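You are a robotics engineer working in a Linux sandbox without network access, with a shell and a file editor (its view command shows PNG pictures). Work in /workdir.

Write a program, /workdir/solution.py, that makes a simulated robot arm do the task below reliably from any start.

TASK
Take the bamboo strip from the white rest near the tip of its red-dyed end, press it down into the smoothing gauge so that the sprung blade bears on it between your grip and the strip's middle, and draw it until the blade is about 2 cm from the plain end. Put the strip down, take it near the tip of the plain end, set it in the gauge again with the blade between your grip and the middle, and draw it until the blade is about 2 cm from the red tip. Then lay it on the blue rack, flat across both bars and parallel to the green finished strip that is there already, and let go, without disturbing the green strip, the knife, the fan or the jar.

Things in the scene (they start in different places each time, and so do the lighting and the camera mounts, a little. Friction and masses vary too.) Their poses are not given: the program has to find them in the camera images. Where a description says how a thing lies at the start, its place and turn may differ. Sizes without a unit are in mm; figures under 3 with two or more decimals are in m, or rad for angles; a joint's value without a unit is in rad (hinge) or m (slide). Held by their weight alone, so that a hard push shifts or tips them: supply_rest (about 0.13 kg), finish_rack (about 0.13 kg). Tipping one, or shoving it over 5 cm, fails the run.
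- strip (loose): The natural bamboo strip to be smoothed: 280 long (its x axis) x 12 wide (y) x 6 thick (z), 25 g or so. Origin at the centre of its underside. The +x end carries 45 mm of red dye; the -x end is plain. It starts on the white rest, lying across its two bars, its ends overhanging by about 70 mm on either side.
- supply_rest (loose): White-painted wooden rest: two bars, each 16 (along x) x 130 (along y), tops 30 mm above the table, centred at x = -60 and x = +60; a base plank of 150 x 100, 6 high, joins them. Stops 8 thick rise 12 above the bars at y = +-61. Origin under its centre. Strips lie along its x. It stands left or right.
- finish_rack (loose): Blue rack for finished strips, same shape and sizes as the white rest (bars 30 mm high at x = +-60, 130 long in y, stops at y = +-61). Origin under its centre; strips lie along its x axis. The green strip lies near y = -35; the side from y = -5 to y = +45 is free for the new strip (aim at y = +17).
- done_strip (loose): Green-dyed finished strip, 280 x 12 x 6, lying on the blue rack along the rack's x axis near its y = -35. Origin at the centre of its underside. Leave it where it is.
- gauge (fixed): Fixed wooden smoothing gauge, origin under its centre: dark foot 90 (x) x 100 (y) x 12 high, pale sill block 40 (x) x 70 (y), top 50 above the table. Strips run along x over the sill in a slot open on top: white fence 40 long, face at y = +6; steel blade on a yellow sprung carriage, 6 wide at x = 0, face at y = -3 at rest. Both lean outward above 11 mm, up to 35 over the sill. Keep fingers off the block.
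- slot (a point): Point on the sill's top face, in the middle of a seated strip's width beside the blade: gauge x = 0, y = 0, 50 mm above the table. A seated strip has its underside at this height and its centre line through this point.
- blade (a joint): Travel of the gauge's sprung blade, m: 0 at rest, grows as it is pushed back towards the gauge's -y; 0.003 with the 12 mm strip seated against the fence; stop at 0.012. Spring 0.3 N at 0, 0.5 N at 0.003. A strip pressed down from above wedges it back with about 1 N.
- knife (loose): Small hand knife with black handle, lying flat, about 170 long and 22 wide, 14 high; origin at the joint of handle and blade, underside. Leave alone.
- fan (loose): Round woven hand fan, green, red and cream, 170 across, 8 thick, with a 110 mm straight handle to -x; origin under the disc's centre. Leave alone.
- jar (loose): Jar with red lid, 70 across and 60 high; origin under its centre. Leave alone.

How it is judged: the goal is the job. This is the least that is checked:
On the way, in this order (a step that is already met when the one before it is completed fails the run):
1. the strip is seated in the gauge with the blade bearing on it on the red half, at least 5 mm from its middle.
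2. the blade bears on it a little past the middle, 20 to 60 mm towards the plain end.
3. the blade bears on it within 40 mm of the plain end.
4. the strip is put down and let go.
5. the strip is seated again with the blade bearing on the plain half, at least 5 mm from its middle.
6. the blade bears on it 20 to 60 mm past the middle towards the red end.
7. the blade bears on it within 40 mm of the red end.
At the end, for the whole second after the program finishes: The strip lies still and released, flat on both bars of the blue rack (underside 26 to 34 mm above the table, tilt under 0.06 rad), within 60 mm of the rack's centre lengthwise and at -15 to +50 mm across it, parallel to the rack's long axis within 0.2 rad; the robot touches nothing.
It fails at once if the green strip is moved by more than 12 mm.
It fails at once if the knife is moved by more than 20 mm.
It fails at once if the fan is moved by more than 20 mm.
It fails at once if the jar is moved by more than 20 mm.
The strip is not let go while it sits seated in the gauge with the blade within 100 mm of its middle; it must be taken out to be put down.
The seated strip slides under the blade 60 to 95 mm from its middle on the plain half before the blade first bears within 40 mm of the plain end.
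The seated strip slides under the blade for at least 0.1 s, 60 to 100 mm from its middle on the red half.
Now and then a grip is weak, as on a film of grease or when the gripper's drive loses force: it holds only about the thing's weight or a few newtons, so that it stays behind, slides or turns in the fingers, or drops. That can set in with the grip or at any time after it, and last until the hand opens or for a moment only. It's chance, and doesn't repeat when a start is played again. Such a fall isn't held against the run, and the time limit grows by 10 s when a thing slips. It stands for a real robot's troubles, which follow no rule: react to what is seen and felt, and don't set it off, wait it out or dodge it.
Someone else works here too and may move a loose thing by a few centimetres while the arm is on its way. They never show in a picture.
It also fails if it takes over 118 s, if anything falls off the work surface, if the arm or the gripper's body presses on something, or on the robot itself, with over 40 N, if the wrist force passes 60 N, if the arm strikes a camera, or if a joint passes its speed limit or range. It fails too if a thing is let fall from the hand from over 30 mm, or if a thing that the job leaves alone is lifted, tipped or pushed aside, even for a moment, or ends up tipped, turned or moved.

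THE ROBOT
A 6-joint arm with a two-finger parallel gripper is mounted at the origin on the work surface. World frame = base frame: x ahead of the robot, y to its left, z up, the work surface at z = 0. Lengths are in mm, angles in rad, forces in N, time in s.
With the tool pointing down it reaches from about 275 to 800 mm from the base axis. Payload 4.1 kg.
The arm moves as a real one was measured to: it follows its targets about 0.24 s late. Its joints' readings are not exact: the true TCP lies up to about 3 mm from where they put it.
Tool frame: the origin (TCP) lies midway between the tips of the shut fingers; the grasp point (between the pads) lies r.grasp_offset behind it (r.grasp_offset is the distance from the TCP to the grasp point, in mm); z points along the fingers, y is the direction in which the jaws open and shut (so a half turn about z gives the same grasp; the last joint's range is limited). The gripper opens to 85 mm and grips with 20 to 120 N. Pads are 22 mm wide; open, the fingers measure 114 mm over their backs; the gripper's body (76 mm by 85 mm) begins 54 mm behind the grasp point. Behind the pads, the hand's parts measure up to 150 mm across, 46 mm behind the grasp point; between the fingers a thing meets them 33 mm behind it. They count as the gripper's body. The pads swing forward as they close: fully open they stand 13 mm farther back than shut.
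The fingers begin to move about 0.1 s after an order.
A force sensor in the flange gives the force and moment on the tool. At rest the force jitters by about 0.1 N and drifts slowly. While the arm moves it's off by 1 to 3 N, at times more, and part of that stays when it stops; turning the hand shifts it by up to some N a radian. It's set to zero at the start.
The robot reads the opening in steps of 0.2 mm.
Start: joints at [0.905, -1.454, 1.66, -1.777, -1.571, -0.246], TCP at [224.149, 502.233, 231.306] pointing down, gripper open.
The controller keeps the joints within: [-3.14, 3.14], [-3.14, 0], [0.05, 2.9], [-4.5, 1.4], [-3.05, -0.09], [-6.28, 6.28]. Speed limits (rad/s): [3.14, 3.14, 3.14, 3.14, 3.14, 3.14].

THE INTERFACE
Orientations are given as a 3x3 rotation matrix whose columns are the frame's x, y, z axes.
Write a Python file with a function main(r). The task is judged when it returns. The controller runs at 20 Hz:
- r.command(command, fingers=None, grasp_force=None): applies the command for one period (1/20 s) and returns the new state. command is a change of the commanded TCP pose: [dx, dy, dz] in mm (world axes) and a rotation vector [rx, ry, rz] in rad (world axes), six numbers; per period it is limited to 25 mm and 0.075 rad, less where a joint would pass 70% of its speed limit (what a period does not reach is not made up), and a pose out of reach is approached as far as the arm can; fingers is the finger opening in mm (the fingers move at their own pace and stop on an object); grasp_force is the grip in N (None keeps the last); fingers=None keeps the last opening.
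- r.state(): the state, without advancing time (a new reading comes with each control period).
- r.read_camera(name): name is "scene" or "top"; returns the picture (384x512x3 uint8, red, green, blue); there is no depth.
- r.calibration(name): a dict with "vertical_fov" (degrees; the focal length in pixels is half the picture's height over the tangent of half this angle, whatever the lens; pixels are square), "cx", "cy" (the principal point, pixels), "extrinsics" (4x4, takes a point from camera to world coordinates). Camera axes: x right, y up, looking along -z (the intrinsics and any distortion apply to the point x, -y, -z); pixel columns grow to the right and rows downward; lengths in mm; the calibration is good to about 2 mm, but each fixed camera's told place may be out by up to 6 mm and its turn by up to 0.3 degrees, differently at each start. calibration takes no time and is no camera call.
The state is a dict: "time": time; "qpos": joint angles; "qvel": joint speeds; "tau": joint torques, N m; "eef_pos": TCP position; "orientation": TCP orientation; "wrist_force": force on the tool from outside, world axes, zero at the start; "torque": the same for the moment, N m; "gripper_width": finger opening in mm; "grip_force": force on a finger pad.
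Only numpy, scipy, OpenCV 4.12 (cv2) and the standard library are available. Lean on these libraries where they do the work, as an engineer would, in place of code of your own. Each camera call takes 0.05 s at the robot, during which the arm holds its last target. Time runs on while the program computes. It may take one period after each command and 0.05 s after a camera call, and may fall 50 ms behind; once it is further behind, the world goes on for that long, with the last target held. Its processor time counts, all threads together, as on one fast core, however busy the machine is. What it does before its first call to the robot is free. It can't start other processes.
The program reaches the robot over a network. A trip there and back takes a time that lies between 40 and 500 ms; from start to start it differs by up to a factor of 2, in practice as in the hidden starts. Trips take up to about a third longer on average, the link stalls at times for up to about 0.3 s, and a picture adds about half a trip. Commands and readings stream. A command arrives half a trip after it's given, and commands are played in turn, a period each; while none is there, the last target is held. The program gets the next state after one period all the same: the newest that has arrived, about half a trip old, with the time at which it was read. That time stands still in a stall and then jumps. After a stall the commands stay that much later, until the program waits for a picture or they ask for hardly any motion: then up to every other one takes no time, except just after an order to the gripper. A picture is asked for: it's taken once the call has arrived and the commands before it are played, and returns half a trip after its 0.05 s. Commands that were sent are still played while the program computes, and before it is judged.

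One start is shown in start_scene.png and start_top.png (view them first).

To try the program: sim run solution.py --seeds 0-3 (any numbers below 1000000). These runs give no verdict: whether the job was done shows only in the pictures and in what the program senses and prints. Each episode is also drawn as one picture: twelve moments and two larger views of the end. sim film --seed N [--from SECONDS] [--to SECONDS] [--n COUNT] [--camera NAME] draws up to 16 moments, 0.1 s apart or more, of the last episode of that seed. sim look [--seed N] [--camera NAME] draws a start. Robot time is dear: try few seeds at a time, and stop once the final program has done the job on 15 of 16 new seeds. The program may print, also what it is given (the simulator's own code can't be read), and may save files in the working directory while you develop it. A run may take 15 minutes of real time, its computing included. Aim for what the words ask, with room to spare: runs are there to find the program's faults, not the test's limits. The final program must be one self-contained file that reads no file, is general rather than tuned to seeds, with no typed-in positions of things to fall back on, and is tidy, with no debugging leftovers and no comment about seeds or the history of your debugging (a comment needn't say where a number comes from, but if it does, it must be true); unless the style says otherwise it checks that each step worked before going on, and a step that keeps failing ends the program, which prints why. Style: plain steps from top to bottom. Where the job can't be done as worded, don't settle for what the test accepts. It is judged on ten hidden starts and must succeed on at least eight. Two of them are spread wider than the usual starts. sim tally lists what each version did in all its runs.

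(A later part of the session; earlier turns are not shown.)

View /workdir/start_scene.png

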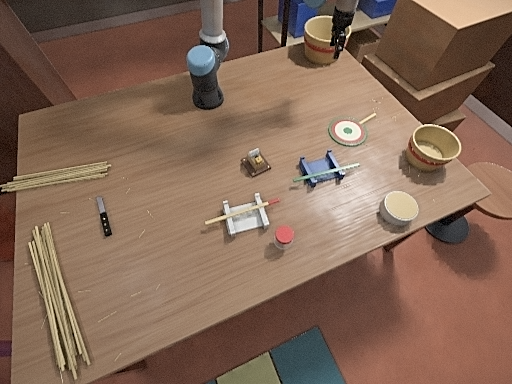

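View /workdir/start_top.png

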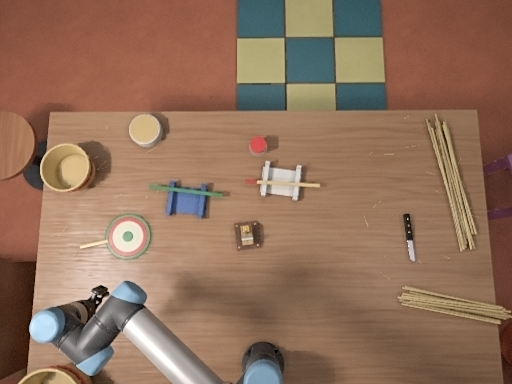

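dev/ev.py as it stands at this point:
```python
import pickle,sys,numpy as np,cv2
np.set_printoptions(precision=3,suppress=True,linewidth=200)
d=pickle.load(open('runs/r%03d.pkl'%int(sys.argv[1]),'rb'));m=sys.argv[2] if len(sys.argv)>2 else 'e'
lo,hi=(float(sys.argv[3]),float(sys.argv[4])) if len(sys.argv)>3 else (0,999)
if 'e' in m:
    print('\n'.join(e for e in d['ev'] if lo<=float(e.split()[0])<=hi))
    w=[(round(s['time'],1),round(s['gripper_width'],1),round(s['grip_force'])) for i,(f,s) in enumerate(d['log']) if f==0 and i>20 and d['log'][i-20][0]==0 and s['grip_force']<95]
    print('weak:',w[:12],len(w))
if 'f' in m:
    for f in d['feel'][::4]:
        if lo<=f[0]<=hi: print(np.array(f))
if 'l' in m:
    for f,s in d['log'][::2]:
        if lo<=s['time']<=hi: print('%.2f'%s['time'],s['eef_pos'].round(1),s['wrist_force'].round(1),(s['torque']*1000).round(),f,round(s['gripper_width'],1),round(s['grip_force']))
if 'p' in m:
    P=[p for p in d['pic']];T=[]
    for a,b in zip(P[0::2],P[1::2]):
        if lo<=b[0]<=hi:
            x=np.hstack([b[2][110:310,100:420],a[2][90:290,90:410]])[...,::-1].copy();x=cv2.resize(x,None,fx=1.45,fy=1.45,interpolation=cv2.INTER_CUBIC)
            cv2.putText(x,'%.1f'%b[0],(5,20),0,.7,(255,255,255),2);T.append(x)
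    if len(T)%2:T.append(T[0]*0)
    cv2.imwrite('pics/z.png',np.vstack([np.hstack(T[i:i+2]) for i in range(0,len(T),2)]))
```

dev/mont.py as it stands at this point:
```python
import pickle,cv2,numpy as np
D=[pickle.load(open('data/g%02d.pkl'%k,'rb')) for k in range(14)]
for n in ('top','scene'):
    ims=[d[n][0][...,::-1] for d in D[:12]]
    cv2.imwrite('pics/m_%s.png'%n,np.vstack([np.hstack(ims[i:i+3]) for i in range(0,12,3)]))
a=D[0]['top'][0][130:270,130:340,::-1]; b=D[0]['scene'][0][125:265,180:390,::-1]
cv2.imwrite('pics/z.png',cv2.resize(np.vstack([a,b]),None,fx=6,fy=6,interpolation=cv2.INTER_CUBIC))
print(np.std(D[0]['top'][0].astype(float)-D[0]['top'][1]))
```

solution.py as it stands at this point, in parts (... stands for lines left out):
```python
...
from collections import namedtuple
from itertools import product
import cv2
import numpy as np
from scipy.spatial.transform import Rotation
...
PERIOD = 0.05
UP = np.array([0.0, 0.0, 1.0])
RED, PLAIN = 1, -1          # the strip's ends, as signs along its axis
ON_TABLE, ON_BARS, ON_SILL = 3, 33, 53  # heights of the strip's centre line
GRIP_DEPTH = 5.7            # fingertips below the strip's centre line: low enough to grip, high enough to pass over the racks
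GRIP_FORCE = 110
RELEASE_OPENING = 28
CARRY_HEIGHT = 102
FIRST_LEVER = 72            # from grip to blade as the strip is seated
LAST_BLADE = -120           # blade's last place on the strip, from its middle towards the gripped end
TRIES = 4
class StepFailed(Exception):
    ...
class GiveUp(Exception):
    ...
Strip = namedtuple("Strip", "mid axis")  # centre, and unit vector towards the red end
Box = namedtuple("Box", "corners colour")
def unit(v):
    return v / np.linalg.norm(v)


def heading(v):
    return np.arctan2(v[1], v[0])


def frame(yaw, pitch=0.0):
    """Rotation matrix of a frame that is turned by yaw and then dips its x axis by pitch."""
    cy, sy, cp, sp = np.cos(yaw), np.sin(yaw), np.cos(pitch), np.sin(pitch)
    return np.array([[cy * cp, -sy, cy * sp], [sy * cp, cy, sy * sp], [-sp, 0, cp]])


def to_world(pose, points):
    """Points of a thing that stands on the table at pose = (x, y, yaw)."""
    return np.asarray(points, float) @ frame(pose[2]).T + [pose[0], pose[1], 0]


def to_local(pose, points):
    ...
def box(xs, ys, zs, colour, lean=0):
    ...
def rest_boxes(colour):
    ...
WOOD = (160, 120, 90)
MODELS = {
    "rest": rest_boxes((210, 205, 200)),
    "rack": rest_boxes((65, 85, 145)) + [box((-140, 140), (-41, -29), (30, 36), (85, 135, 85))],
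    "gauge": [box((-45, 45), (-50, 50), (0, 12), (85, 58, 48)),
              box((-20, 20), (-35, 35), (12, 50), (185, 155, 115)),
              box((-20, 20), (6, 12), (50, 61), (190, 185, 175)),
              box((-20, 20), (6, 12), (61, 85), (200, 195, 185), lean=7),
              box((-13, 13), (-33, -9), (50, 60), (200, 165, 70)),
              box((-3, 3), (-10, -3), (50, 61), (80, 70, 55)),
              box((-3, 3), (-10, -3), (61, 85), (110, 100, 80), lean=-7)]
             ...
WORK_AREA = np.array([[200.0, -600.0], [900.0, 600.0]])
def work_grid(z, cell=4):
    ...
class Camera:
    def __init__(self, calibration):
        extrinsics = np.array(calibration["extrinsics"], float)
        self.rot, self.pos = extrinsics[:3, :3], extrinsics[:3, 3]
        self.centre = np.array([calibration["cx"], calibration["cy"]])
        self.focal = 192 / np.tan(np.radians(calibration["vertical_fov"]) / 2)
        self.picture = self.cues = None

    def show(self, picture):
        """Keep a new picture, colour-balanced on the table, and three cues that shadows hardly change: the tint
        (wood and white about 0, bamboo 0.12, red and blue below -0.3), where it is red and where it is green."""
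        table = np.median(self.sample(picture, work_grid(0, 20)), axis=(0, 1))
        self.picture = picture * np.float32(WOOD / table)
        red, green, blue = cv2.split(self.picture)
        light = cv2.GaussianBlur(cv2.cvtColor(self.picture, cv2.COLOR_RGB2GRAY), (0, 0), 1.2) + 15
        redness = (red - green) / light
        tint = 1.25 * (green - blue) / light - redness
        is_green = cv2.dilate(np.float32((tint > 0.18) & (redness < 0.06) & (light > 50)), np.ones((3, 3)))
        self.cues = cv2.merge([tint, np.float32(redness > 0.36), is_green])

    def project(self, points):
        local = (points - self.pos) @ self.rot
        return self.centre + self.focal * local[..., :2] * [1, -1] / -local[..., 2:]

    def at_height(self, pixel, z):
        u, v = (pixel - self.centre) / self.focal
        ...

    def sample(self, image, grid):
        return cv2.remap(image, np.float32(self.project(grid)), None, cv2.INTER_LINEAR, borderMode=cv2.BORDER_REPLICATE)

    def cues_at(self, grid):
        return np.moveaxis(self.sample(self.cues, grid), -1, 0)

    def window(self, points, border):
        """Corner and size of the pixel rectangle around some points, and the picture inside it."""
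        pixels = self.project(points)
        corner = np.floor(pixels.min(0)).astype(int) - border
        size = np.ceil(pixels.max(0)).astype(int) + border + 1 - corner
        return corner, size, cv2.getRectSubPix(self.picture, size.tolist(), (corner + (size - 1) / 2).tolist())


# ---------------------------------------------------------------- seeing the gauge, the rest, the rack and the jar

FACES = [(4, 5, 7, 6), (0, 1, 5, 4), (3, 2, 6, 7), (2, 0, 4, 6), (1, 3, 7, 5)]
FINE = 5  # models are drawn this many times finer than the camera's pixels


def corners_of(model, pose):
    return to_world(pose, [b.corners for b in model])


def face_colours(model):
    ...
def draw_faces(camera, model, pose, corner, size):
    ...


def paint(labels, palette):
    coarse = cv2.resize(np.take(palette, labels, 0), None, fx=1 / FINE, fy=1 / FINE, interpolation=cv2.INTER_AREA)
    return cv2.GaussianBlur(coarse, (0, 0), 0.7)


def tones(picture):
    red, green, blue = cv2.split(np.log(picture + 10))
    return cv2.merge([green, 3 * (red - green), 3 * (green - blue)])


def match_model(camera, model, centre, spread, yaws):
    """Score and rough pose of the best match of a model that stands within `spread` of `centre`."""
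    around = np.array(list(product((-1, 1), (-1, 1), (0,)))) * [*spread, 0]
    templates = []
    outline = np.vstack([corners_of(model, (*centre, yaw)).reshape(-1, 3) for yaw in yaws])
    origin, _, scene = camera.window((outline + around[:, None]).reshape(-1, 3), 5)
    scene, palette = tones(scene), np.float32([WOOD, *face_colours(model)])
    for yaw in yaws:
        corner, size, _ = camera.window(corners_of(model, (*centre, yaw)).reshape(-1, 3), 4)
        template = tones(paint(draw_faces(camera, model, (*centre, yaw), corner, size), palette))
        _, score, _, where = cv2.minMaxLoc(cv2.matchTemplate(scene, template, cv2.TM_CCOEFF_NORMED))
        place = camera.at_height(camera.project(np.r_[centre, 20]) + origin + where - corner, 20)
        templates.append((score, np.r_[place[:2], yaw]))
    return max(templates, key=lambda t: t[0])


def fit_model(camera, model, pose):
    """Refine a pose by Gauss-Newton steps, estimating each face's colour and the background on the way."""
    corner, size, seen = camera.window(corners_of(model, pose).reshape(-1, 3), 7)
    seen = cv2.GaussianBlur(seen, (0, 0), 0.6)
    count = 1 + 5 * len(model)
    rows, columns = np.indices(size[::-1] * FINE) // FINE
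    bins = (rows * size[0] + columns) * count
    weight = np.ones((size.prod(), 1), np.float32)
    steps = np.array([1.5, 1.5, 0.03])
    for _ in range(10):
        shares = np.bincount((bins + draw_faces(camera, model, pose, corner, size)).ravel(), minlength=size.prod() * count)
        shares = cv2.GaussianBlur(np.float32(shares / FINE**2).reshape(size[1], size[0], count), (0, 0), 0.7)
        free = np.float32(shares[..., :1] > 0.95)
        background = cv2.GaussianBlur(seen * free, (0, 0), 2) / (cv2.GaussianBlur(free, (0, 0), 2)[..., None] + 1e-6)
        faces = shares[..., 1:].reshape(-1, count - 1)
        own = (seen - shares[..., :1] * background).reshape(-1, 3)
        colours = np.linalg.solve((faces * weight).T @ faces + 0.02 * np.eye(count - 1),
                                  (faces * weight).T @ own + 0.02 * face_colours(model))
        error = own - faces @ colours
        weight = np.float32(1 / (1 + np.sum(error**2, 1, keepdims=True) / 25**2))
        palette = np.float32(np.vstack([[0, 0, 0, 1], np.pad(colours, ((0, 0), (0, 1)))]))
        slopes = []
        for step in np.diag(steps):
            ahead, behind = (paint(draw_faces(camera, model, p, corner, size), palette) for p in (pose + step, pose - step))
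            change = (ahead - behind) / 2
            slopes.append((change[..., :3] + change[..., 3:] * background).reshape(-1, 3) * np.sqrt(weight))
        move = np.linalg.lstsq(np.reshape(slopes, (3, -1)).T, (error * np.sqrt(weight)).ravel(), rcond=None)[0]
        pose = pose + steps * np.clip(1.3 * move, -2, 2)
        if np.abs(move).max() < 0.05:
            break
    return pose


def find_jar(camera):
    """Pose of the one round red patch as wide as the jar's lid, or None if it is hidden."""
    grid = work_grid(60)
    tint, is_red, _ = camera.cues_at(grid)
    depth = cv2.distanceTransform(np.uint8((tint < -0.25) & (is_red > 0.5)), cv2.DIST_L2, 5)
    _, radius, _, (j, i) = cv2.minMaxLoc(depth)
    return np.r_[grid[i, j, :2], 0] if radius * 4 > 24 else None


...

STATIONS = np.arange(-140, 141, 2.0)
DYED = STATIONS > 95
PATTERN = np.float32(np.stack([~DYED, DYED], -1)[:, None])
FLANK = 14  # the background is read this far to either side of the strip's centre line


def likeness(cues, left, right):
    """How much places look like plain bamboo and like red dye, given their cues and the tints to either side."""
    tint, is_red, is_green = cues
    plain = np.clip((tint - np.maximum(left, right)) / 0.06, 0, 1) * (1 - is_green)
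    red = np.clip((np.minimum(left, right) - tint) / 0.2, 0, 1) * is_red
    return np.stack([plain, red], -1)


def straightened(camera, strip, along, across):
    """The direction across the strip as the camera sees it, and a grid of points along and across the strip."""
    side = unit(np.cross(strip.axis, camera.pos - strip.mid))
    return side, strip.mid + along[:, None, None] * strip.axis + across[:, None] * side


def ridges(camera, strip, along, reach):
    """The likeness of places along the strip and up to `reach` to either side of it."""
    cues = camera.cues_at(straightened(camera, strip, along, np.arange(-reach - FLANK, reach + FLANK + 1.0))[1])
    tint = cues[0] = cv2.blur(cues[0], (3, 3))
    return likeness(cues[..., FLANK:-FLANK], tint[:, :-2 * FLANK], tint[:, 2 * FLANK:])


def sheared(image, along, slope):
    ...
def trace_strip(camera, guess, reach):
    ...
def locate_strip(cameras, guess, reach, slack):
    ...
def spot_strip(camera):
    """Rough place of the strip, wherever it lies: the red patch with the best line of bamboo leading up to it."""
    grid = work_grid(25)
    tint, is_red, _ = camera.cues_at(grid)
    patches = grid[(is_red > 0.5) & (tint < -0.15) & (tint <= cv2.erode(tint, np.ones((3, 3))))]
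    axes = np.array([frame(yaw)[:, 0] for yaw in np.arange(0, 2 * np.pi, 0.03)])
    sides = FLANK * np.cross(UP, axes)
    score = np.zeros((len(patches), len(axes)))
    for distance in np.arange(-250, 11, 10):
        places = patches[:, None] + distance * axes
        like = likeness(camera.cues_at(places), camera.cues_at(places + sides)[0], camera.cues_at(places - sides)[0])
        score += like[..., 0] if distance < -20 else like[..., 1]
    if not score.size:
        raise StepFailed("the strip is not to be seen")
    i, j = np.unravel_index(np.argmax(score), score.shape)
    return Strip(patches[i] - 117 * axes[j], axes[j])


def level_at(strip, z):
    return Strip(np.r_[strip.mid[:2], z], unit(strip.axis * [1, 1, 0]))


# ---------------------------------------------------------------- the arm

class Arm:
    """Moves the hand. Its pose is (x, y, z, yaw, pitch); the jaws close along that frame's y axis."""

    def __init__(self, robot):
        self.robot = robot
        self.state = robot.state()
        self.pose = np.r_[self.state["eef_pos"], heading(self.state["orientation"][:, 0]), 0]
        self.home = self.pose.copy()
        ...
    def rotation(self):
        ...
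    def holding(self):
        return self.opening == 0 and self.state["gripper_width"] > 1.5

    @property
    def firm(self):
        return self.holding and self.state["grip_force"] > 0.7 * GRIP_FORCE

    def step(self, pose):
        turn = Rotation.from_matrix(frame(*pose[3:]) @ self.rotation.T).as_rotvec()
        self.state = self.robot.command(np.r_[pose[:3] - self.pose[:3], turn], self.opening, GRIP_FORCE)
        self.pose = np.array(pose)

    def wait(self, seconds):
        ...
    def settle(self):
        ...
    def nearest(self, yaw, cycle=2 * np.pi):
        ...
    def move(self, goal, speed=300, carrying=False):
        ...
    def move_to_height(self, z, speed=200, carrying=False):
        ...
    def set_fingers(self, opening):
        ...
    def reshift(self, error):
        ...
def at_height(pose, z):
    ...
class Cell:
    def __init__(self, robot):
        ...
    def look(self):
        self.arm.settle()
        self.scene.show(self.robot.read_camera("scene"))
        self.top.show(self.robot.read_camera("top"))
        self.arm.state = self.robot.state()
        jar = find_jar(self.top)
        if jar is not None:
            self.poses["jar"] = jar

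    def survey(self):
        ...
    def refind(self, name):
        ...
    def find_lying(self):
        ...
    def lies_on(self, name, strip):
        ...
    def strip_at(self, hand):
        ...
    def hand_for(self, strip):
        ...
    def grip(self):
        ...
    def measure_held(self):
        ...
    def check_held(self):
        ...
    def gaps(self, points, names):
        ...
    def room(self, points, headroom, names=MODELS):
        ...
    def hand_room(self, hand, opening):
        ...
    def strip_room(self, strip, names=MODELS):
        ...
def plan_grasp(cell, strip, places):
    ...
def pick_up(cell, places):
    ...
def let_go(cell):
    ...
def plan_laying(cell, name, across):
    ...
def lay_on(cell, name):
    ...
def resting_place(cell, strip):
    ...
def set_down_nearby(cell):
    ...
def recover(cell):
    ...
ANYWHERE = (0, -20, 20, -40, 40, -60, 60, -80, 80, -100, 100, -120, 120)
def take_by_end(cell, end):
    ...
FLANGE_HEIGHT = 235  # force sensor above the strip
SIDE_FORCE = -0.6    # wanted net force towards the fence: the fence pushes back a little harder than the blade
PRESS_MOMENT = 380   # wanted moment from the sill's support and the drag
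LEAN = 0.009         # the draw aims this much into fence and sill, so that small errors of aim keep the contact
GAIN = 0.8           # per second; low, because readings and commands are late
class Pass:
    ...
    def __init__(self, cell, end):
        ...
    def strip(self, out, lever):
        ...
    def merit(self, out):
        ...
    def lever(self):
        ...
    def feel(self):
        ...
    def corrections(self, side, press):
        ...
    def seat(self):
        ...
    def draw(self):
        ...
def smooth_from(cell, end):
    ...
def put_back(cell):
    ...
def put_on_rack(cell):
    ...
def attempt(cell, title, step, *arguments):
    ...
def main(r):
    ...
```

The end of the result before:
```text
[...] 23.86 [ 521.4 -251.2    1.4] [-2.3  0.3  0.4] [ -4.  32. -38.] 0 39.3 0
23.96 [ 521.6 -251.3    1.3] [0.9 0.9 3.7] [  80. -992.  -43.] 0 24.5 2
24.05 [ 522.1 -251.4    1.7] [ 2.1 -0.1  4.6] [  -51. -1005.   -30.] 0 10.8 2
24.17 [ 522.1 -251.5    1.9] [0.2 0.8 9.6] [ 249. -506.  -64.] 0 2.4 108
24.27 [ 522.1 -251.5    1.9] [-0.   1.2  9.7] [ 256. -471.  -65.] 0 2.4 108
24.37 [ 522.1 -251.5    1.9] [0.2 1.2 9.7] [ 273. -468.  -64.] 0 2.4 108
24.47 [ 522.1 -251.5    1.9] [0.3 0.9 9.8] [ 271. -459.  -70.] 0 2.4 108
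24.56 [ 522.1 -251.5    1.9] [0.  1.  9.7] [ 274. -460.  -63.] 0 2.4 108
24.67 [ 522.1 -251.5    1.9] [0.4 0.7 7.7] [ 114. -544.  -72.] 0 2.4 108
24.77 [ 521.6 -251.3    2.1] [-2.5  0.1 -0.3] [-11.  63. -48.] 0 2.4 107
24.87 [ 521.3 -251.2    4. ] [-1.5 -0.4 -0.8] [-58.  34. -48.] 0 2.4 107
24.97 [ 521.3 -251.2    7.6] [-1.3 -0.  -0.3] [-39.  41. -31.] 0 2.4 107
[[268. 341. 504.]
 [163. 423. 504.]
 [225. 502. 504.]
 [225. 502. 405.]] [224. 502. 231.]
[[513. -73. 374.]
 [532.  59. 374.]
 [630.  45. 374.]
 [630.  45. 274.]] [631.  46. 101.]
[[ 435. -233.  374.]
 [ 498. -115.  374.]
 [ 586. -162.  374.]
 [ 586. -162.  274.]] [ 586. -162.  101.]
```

```bash
cd /workdir; python3 - <<'E'
s=open('solution.py').read()
def rep(a,b):
    global s
    assert s.count(a)==1,a
    s=s.replace(a,b)
def between(a,b,new):
    global s
    i=s.index(a);j=s.index(b,i);s=s[:i]+new+s[j:]
# arm mask
rep('''        self.picture = self.cues = None

    def show(self, picture):
        """Keep a new picture, colour-balanced on the table, and three cues that shadows hardly change: the tint
        (wood and white about 0, bamboo 0.12, red and blue below -0.3), where it is red and where it is green."""
''','''        self.picture = self.cues = self.clear = None

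    def show(self, picture, links):
        """Keep a new picture, colour-balanced on the table, where the arm's links leave it clear, and four cues that
        shadows hardly change: tint (wood about 0, bamboo 0.12, red and blue below -0.3), yellowness (white 0.07, wood
        and bamboo 0.22), where it is red and where it is green."""
''')
between("        redness = (red","    def project",'''        redness, yellowness = (red - green) / light, (green - blue) / light
        tint = 1.1 * yellowness - redness + 0.04
        is_green = cv2.dilate(np.float32((tint > 0.2) & (redness < 0.06) & (light > 50)), np.ones((3, 3)))
        self.cues = cv2.merge([tint, yellowness, np.float32(redness > 0.36), is_green])
        self.clear = np.ones_like(light)
        for start, end, radius in links:
            for point in np.linspace(start, end, 12):
                size = self.focal * radius / ((self.pos - point) @ self.rot[:, 2])
                cv2.circle(self.clear, np.round(self.project(point)).astype(int).tolist(), round(size), 0, -1)

''')
between("    def window(","# ---------------------------------------------------------------- seeing the gauge",'''    def window(self, points, border):
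        """Corner and size of the pixel rectangle around some points."""
        pixels = self.project(points.reshape(-1, 3))
        corner = np.floor(pixels.min(0)).astype(int) - border
        return corner, np.ceil(pixels.max(0)).astype(int) + border + 1 - corner

    def crop(self, corner, size):
        """The picture in a window, and where it is clear of the arm."""
        return [cv2.getRectSubPix(image, size.tolist(), (corner + (size - 1) / 2).tolist())
                for image in (self.picture, self.clear)]


''')
between("def tones(","    count = 1 + 5",'''def tones(picture):
    """How a picture differs from the table's wood in brightness and in colour."""
    red, green, blue = cv2.split(np.log((picture + 10) / (np.float32(WOOD) + 10)))
    return cv2.merge([green, 3 * (red - green), 3 * (green - blue)])


def match_model(camera, model, centre, spread, yaws):
    """Score and rough pose of the best match of a model that stands within `spread` of `centre`. The score is a
    normalised correlation over the pixels that the arm leaves clear."""
    around = np.array(list(product((-1, 1), (-1, 1), (0,)))) * [*spread, 0]
    outline = np.vstack([corners_of(model, (*centre, yaw)) for yaw in yaws]).reshape(-1, 3)
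    origin, size = camera.window(outline + around[:, None], 5)
    picture, clear = camera.crop(origin, size)
    seen = tones(picture) * clear[..., None]
    palette = np.float32([WOOD, *face_colours(model)])
    matches = []
    for yaw in yaws:
        corner, size = camera.window(corners_of(model, (*centre, yaw)), 4)
        template = tones(paint(draw_faces(camera, model, (*centre, yaw), corner, size), palette))
        power = np.sum(template**2, 2)
        visible = np.maximum(cv2.matchTemplate(clear, power, cv2.TM_CCORR), 0.6 * power.sum())
        contrast = cv2.matchTemplate(np.sum(seen**2, 2), np.ones_like(power), cv2.TM_CCORR) + 0.1 * power.sum()
        _, score, _, where = cv2.minMaxLoc(cv2.matchTemplate(seen, template, cv2.TM_CCORR) / np.sqrt(visible * contrast))
        place = camera.at_height(camera.project(np.r_[centre, 20]) + origin + where - corner, 20)
        matches.append((score, np.r_[place[:2], yaw]))
    return max(matches, key=lambda m: m[0])


def fit_model(camera, model, pose):
    """Refine a pose by Gauss-Newton steps, estimating each face's colour and the background on the way."""
    corner, size = camera.window(corners_of(model, pose), 7)
    seen, clear = camera.crop(corner, size)
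    seen = cv2.GaussianBlur(seen, (0, 0), 0.6)
''')
rep("    weight = np.ones((size.prod(), 1), np.float32)\n","    weight = clear.reshape(-1, 1)\n")
rep("free = np.float32(shares[..., :1] > 0.95)","free = (shares[..., :1] > 0.95) * clear[..., None]")
rep("np.float32(1 / (1 + np.sum(error**2, 1, keepdims=True) / 25**2))","np.float32(clear.reshape(-1, 1) / (1 + np.sum(error**2, 1, keepdims=True) / 25**2))")
rep("    tint, is_red, _ = camera.cues_at(grid)\n    depth","    tint, _, is_red, _ = camera.cues_at(grid)\n    depth")
rep("    tint, is_red, _ = camera.cues_at(grid)\n    patches","    tint, _, is_red, _ = camera.cues_at(grid)\n    patches")
between("def likeness","def straightened",'''def likeness(cues, left, right):
    """How much places look like plain bamboo and like red dye, given their cues and those to either side. Bamboo
    stands out from wood by its tint and from white or blue by its yellowness."""
    tint, yellowness, is_red, is_green = cues
    yellow = np.clip((yellowness - 0.1) / 0.05, 0, 1)
    contrast = np.minimum(*(np.maximum(yellow * (tint - flank[0]), yellowness - flank[1]) for flank in (left, right)))
    plain = np.clip(contrast / 0.06, 0, 1) * (1 - is_green) * (1 - is_red)
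    red = np.clip((np.minimum(left[0], right[0]) - tint) / 0.2, 0, 1) * is_red
    return np.stack([plain, red], -1)


''')
rep('''    tint = cues[0] = cv2.blur(cues[0], (3, 3))
    return likeness(cues[..., FLANK:-FLANK], tint[:, :-2 * FLANK], tint[:, 2 * FLANK:])''','''    cues = np.array([cv2.blur(cue, (3, 3)) for cue in cues])
    return likeness(cues[..., FLANK:-FLANK], cues[..., :-2 * FLANK], cues[..., 2 * FLANK:])''')
rep("camera.cues_at(places + sides)[0], camera.cues_at(places - sides)[0]","camera.cues_at(places + sides), camera.cues_at(places - sides)")
rep('''        self.scene.show(self.robot.read_camera("scene"))
        self.top.show(self.robot.read_camera("top"))
        self.arm.state = self.robot.state()
''','''        pictures = [self.robot.read_camera(name) for name in ("scene", "top")]
        self.arm.state = self.robot.state()
        self.scene.show(pictures[0], self.arm.links())
        self.top.show(pictures[1], self.arm.links())
''')
rep('''    def step(self, pose):''','''    def links(self):
        """Forearm, wrist and hand as capsules (start, end, radius), to tell what they hide from the cameras."""
        link, joints = np.diag([-1.0, -1, 1, 1]), []
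        for angle, (offset, length, twist) in zip(self.state["qpos"], ARM_GEOMETRY):
            step = np.eye(4)
            step[:3, :3], step[:3, 3] = frame(angle, 0, twist), frame(angle) @ [length, 0, offset]
            link = link @ step
            joints.append(link[:3, 3])
        _, elbow, forearm_end, wrist_1, wrist_2, flange = joints
        tip = self.state["eef_pos"]
        palm = tip + 0.45 * (flange - tip)
        return [(elbow, forearm_end, 50), (forearm_end - 0.1 * (wrist_1 - forearm_end), wrist_1, 52),
                (wrist_1 - 0.1 * (wrist_2 - wrist_1), wrist_2, 52), (wrist_2 + 0.2 * (wrist_2 - flange), flange, 48),
                (flange, palm, 55), (palm, tip + 0.1 * (flange - tip), 32)]

    def step(self, pose):''')
rep('''class Arm:
    """Moves the hand. Its pose is (x, y, z, yaw, pitch);''','''ARM_GEOMETRY = ((162.5, 0, np.pi / 2), (0, -425, 0), (0, -392.2, 0), (133.3, 0, np.pi / 2), (99.7, 0, -np.pi / 2),
                (99.6, 0, 0))  # Denavit-Hartenberg offset, length and twist


class Arm:
    """Moves the hand. Its pose is (x, y, z, yaw, pitch, roll);''')
between("def frame(","def to_world",'''def frame(yaw, pitch=0.0, roll=0.0):
    """Rotation matrix of a frame that is turned by yaw, dips its x axis by pitch and rolls about that axis."""
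    return Rotation.from_euler("ZYX", [yaw, pitch, roll]).as_matrix()


''')
open('solution.py','w').write(s)
E
cat > dev/t12.py <<'E'
import sys;sys.path.insert(0,'.')
from solution import *
import pickle,time
from multiprocessing import Pool
np.set_printoptions(precision=2,suppress=True,linewidth=200)
class Fake:
    def __init__(s,d):s.d=d;s.set(0)
    def set(s,i):
        s.P=s.d['pic'][2*i:2*i+2];s.t=s.P[1][0]
        s.st=next((x for f,x in s.d['log'] if x['time']>=s.t-.05),s.d['log'][-1][1])
    def calibration(s,n):return s.d['cal'][n]
    def state(s):return s.st
    def read_camera(s,n):return s.P[n=='top'][2]
Arm.settle=lambda s:None
def run(k):
    d=pickle.load(open('runs/r%03d.pkl'%k,'rb'));f=Fake(d);c=Cell(f);c.survey();P=dict(c.poses);o=[];good=[]
    for i in range(1,len(d['pic'])//2):
        f.set(i);c.look()
        if k==7 and abs(f.t-38)<.2: cv2.imwrite('pics/z.png',cv2.resize(np.hstack([x.picture*(.6+.4*x.clear[...,None]) for x in c.cameras]).clip(0,255).astype(np.uint8)[...,::-1],None,fx=1.8,fy=1.8))
        for nm in('rest','rack'):
            if np.linalg.norm(f.st['eef_pos'][:2]-P[nm][:2])>200:continue
            p=P[nm]+[20,-25,.1]
            m=[match_model(cam,MODELS[nm],p[:2],(70,70),p[2]+np.arange(-3,4)*.12) for cam in c.cameras]
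            j=int(m[1][0]>m[0][0]);q=fit_model(c.cameras[j],MODELS[nm],m[j][1])-P[nm]
            good.append(m[j][0])
            if np.hypot(*q[:2])>5 or abs(q[2])>.05 or m[j][0]<.65:o.append('%d %.1f %s %.2f %.2f %s %s -> %s'%(k,f.t,nm,m[0][0],m[1][0],m[0][1]-P[nm],m[1][1]-P[nm],q))
    return '\n'.join(o+['%d n=%d min %.2f'%(k,len(good),min(good,default=0))])
if __name__=='__main__':
  with Pool(4) as p: print('\n'.join(p.map(run,map(int,sys.argv[1:]))))
E
OMP_NUM_THREADS=1 python3 dev/t12.py 0 1 2 3 4 5 6 7 8
```

View /workdir/pics/z.png

```text
0 n=18 min 0.73
1 10.2 rest 0.59 0.56 [31.55 -2.81  0.1 ] [ 2.94  2.67 -0.02] -> [11.46 -0.54  0.01]
1 n=10 min 0.59
2 n=12 min 0.70
3 n=10 min 0.65
4 n=16 min 0.70
5 n=11 min 0.68
6 n=10 min 0.66
7 43.7 rest 0.64 0.33 [-1.82  5.21 -0.02] [ 6.8  10.42 -0.14] -> [0.49 2.97 0.  ]
7 n=15 min 0.64
8 n=16 min 0.70
```

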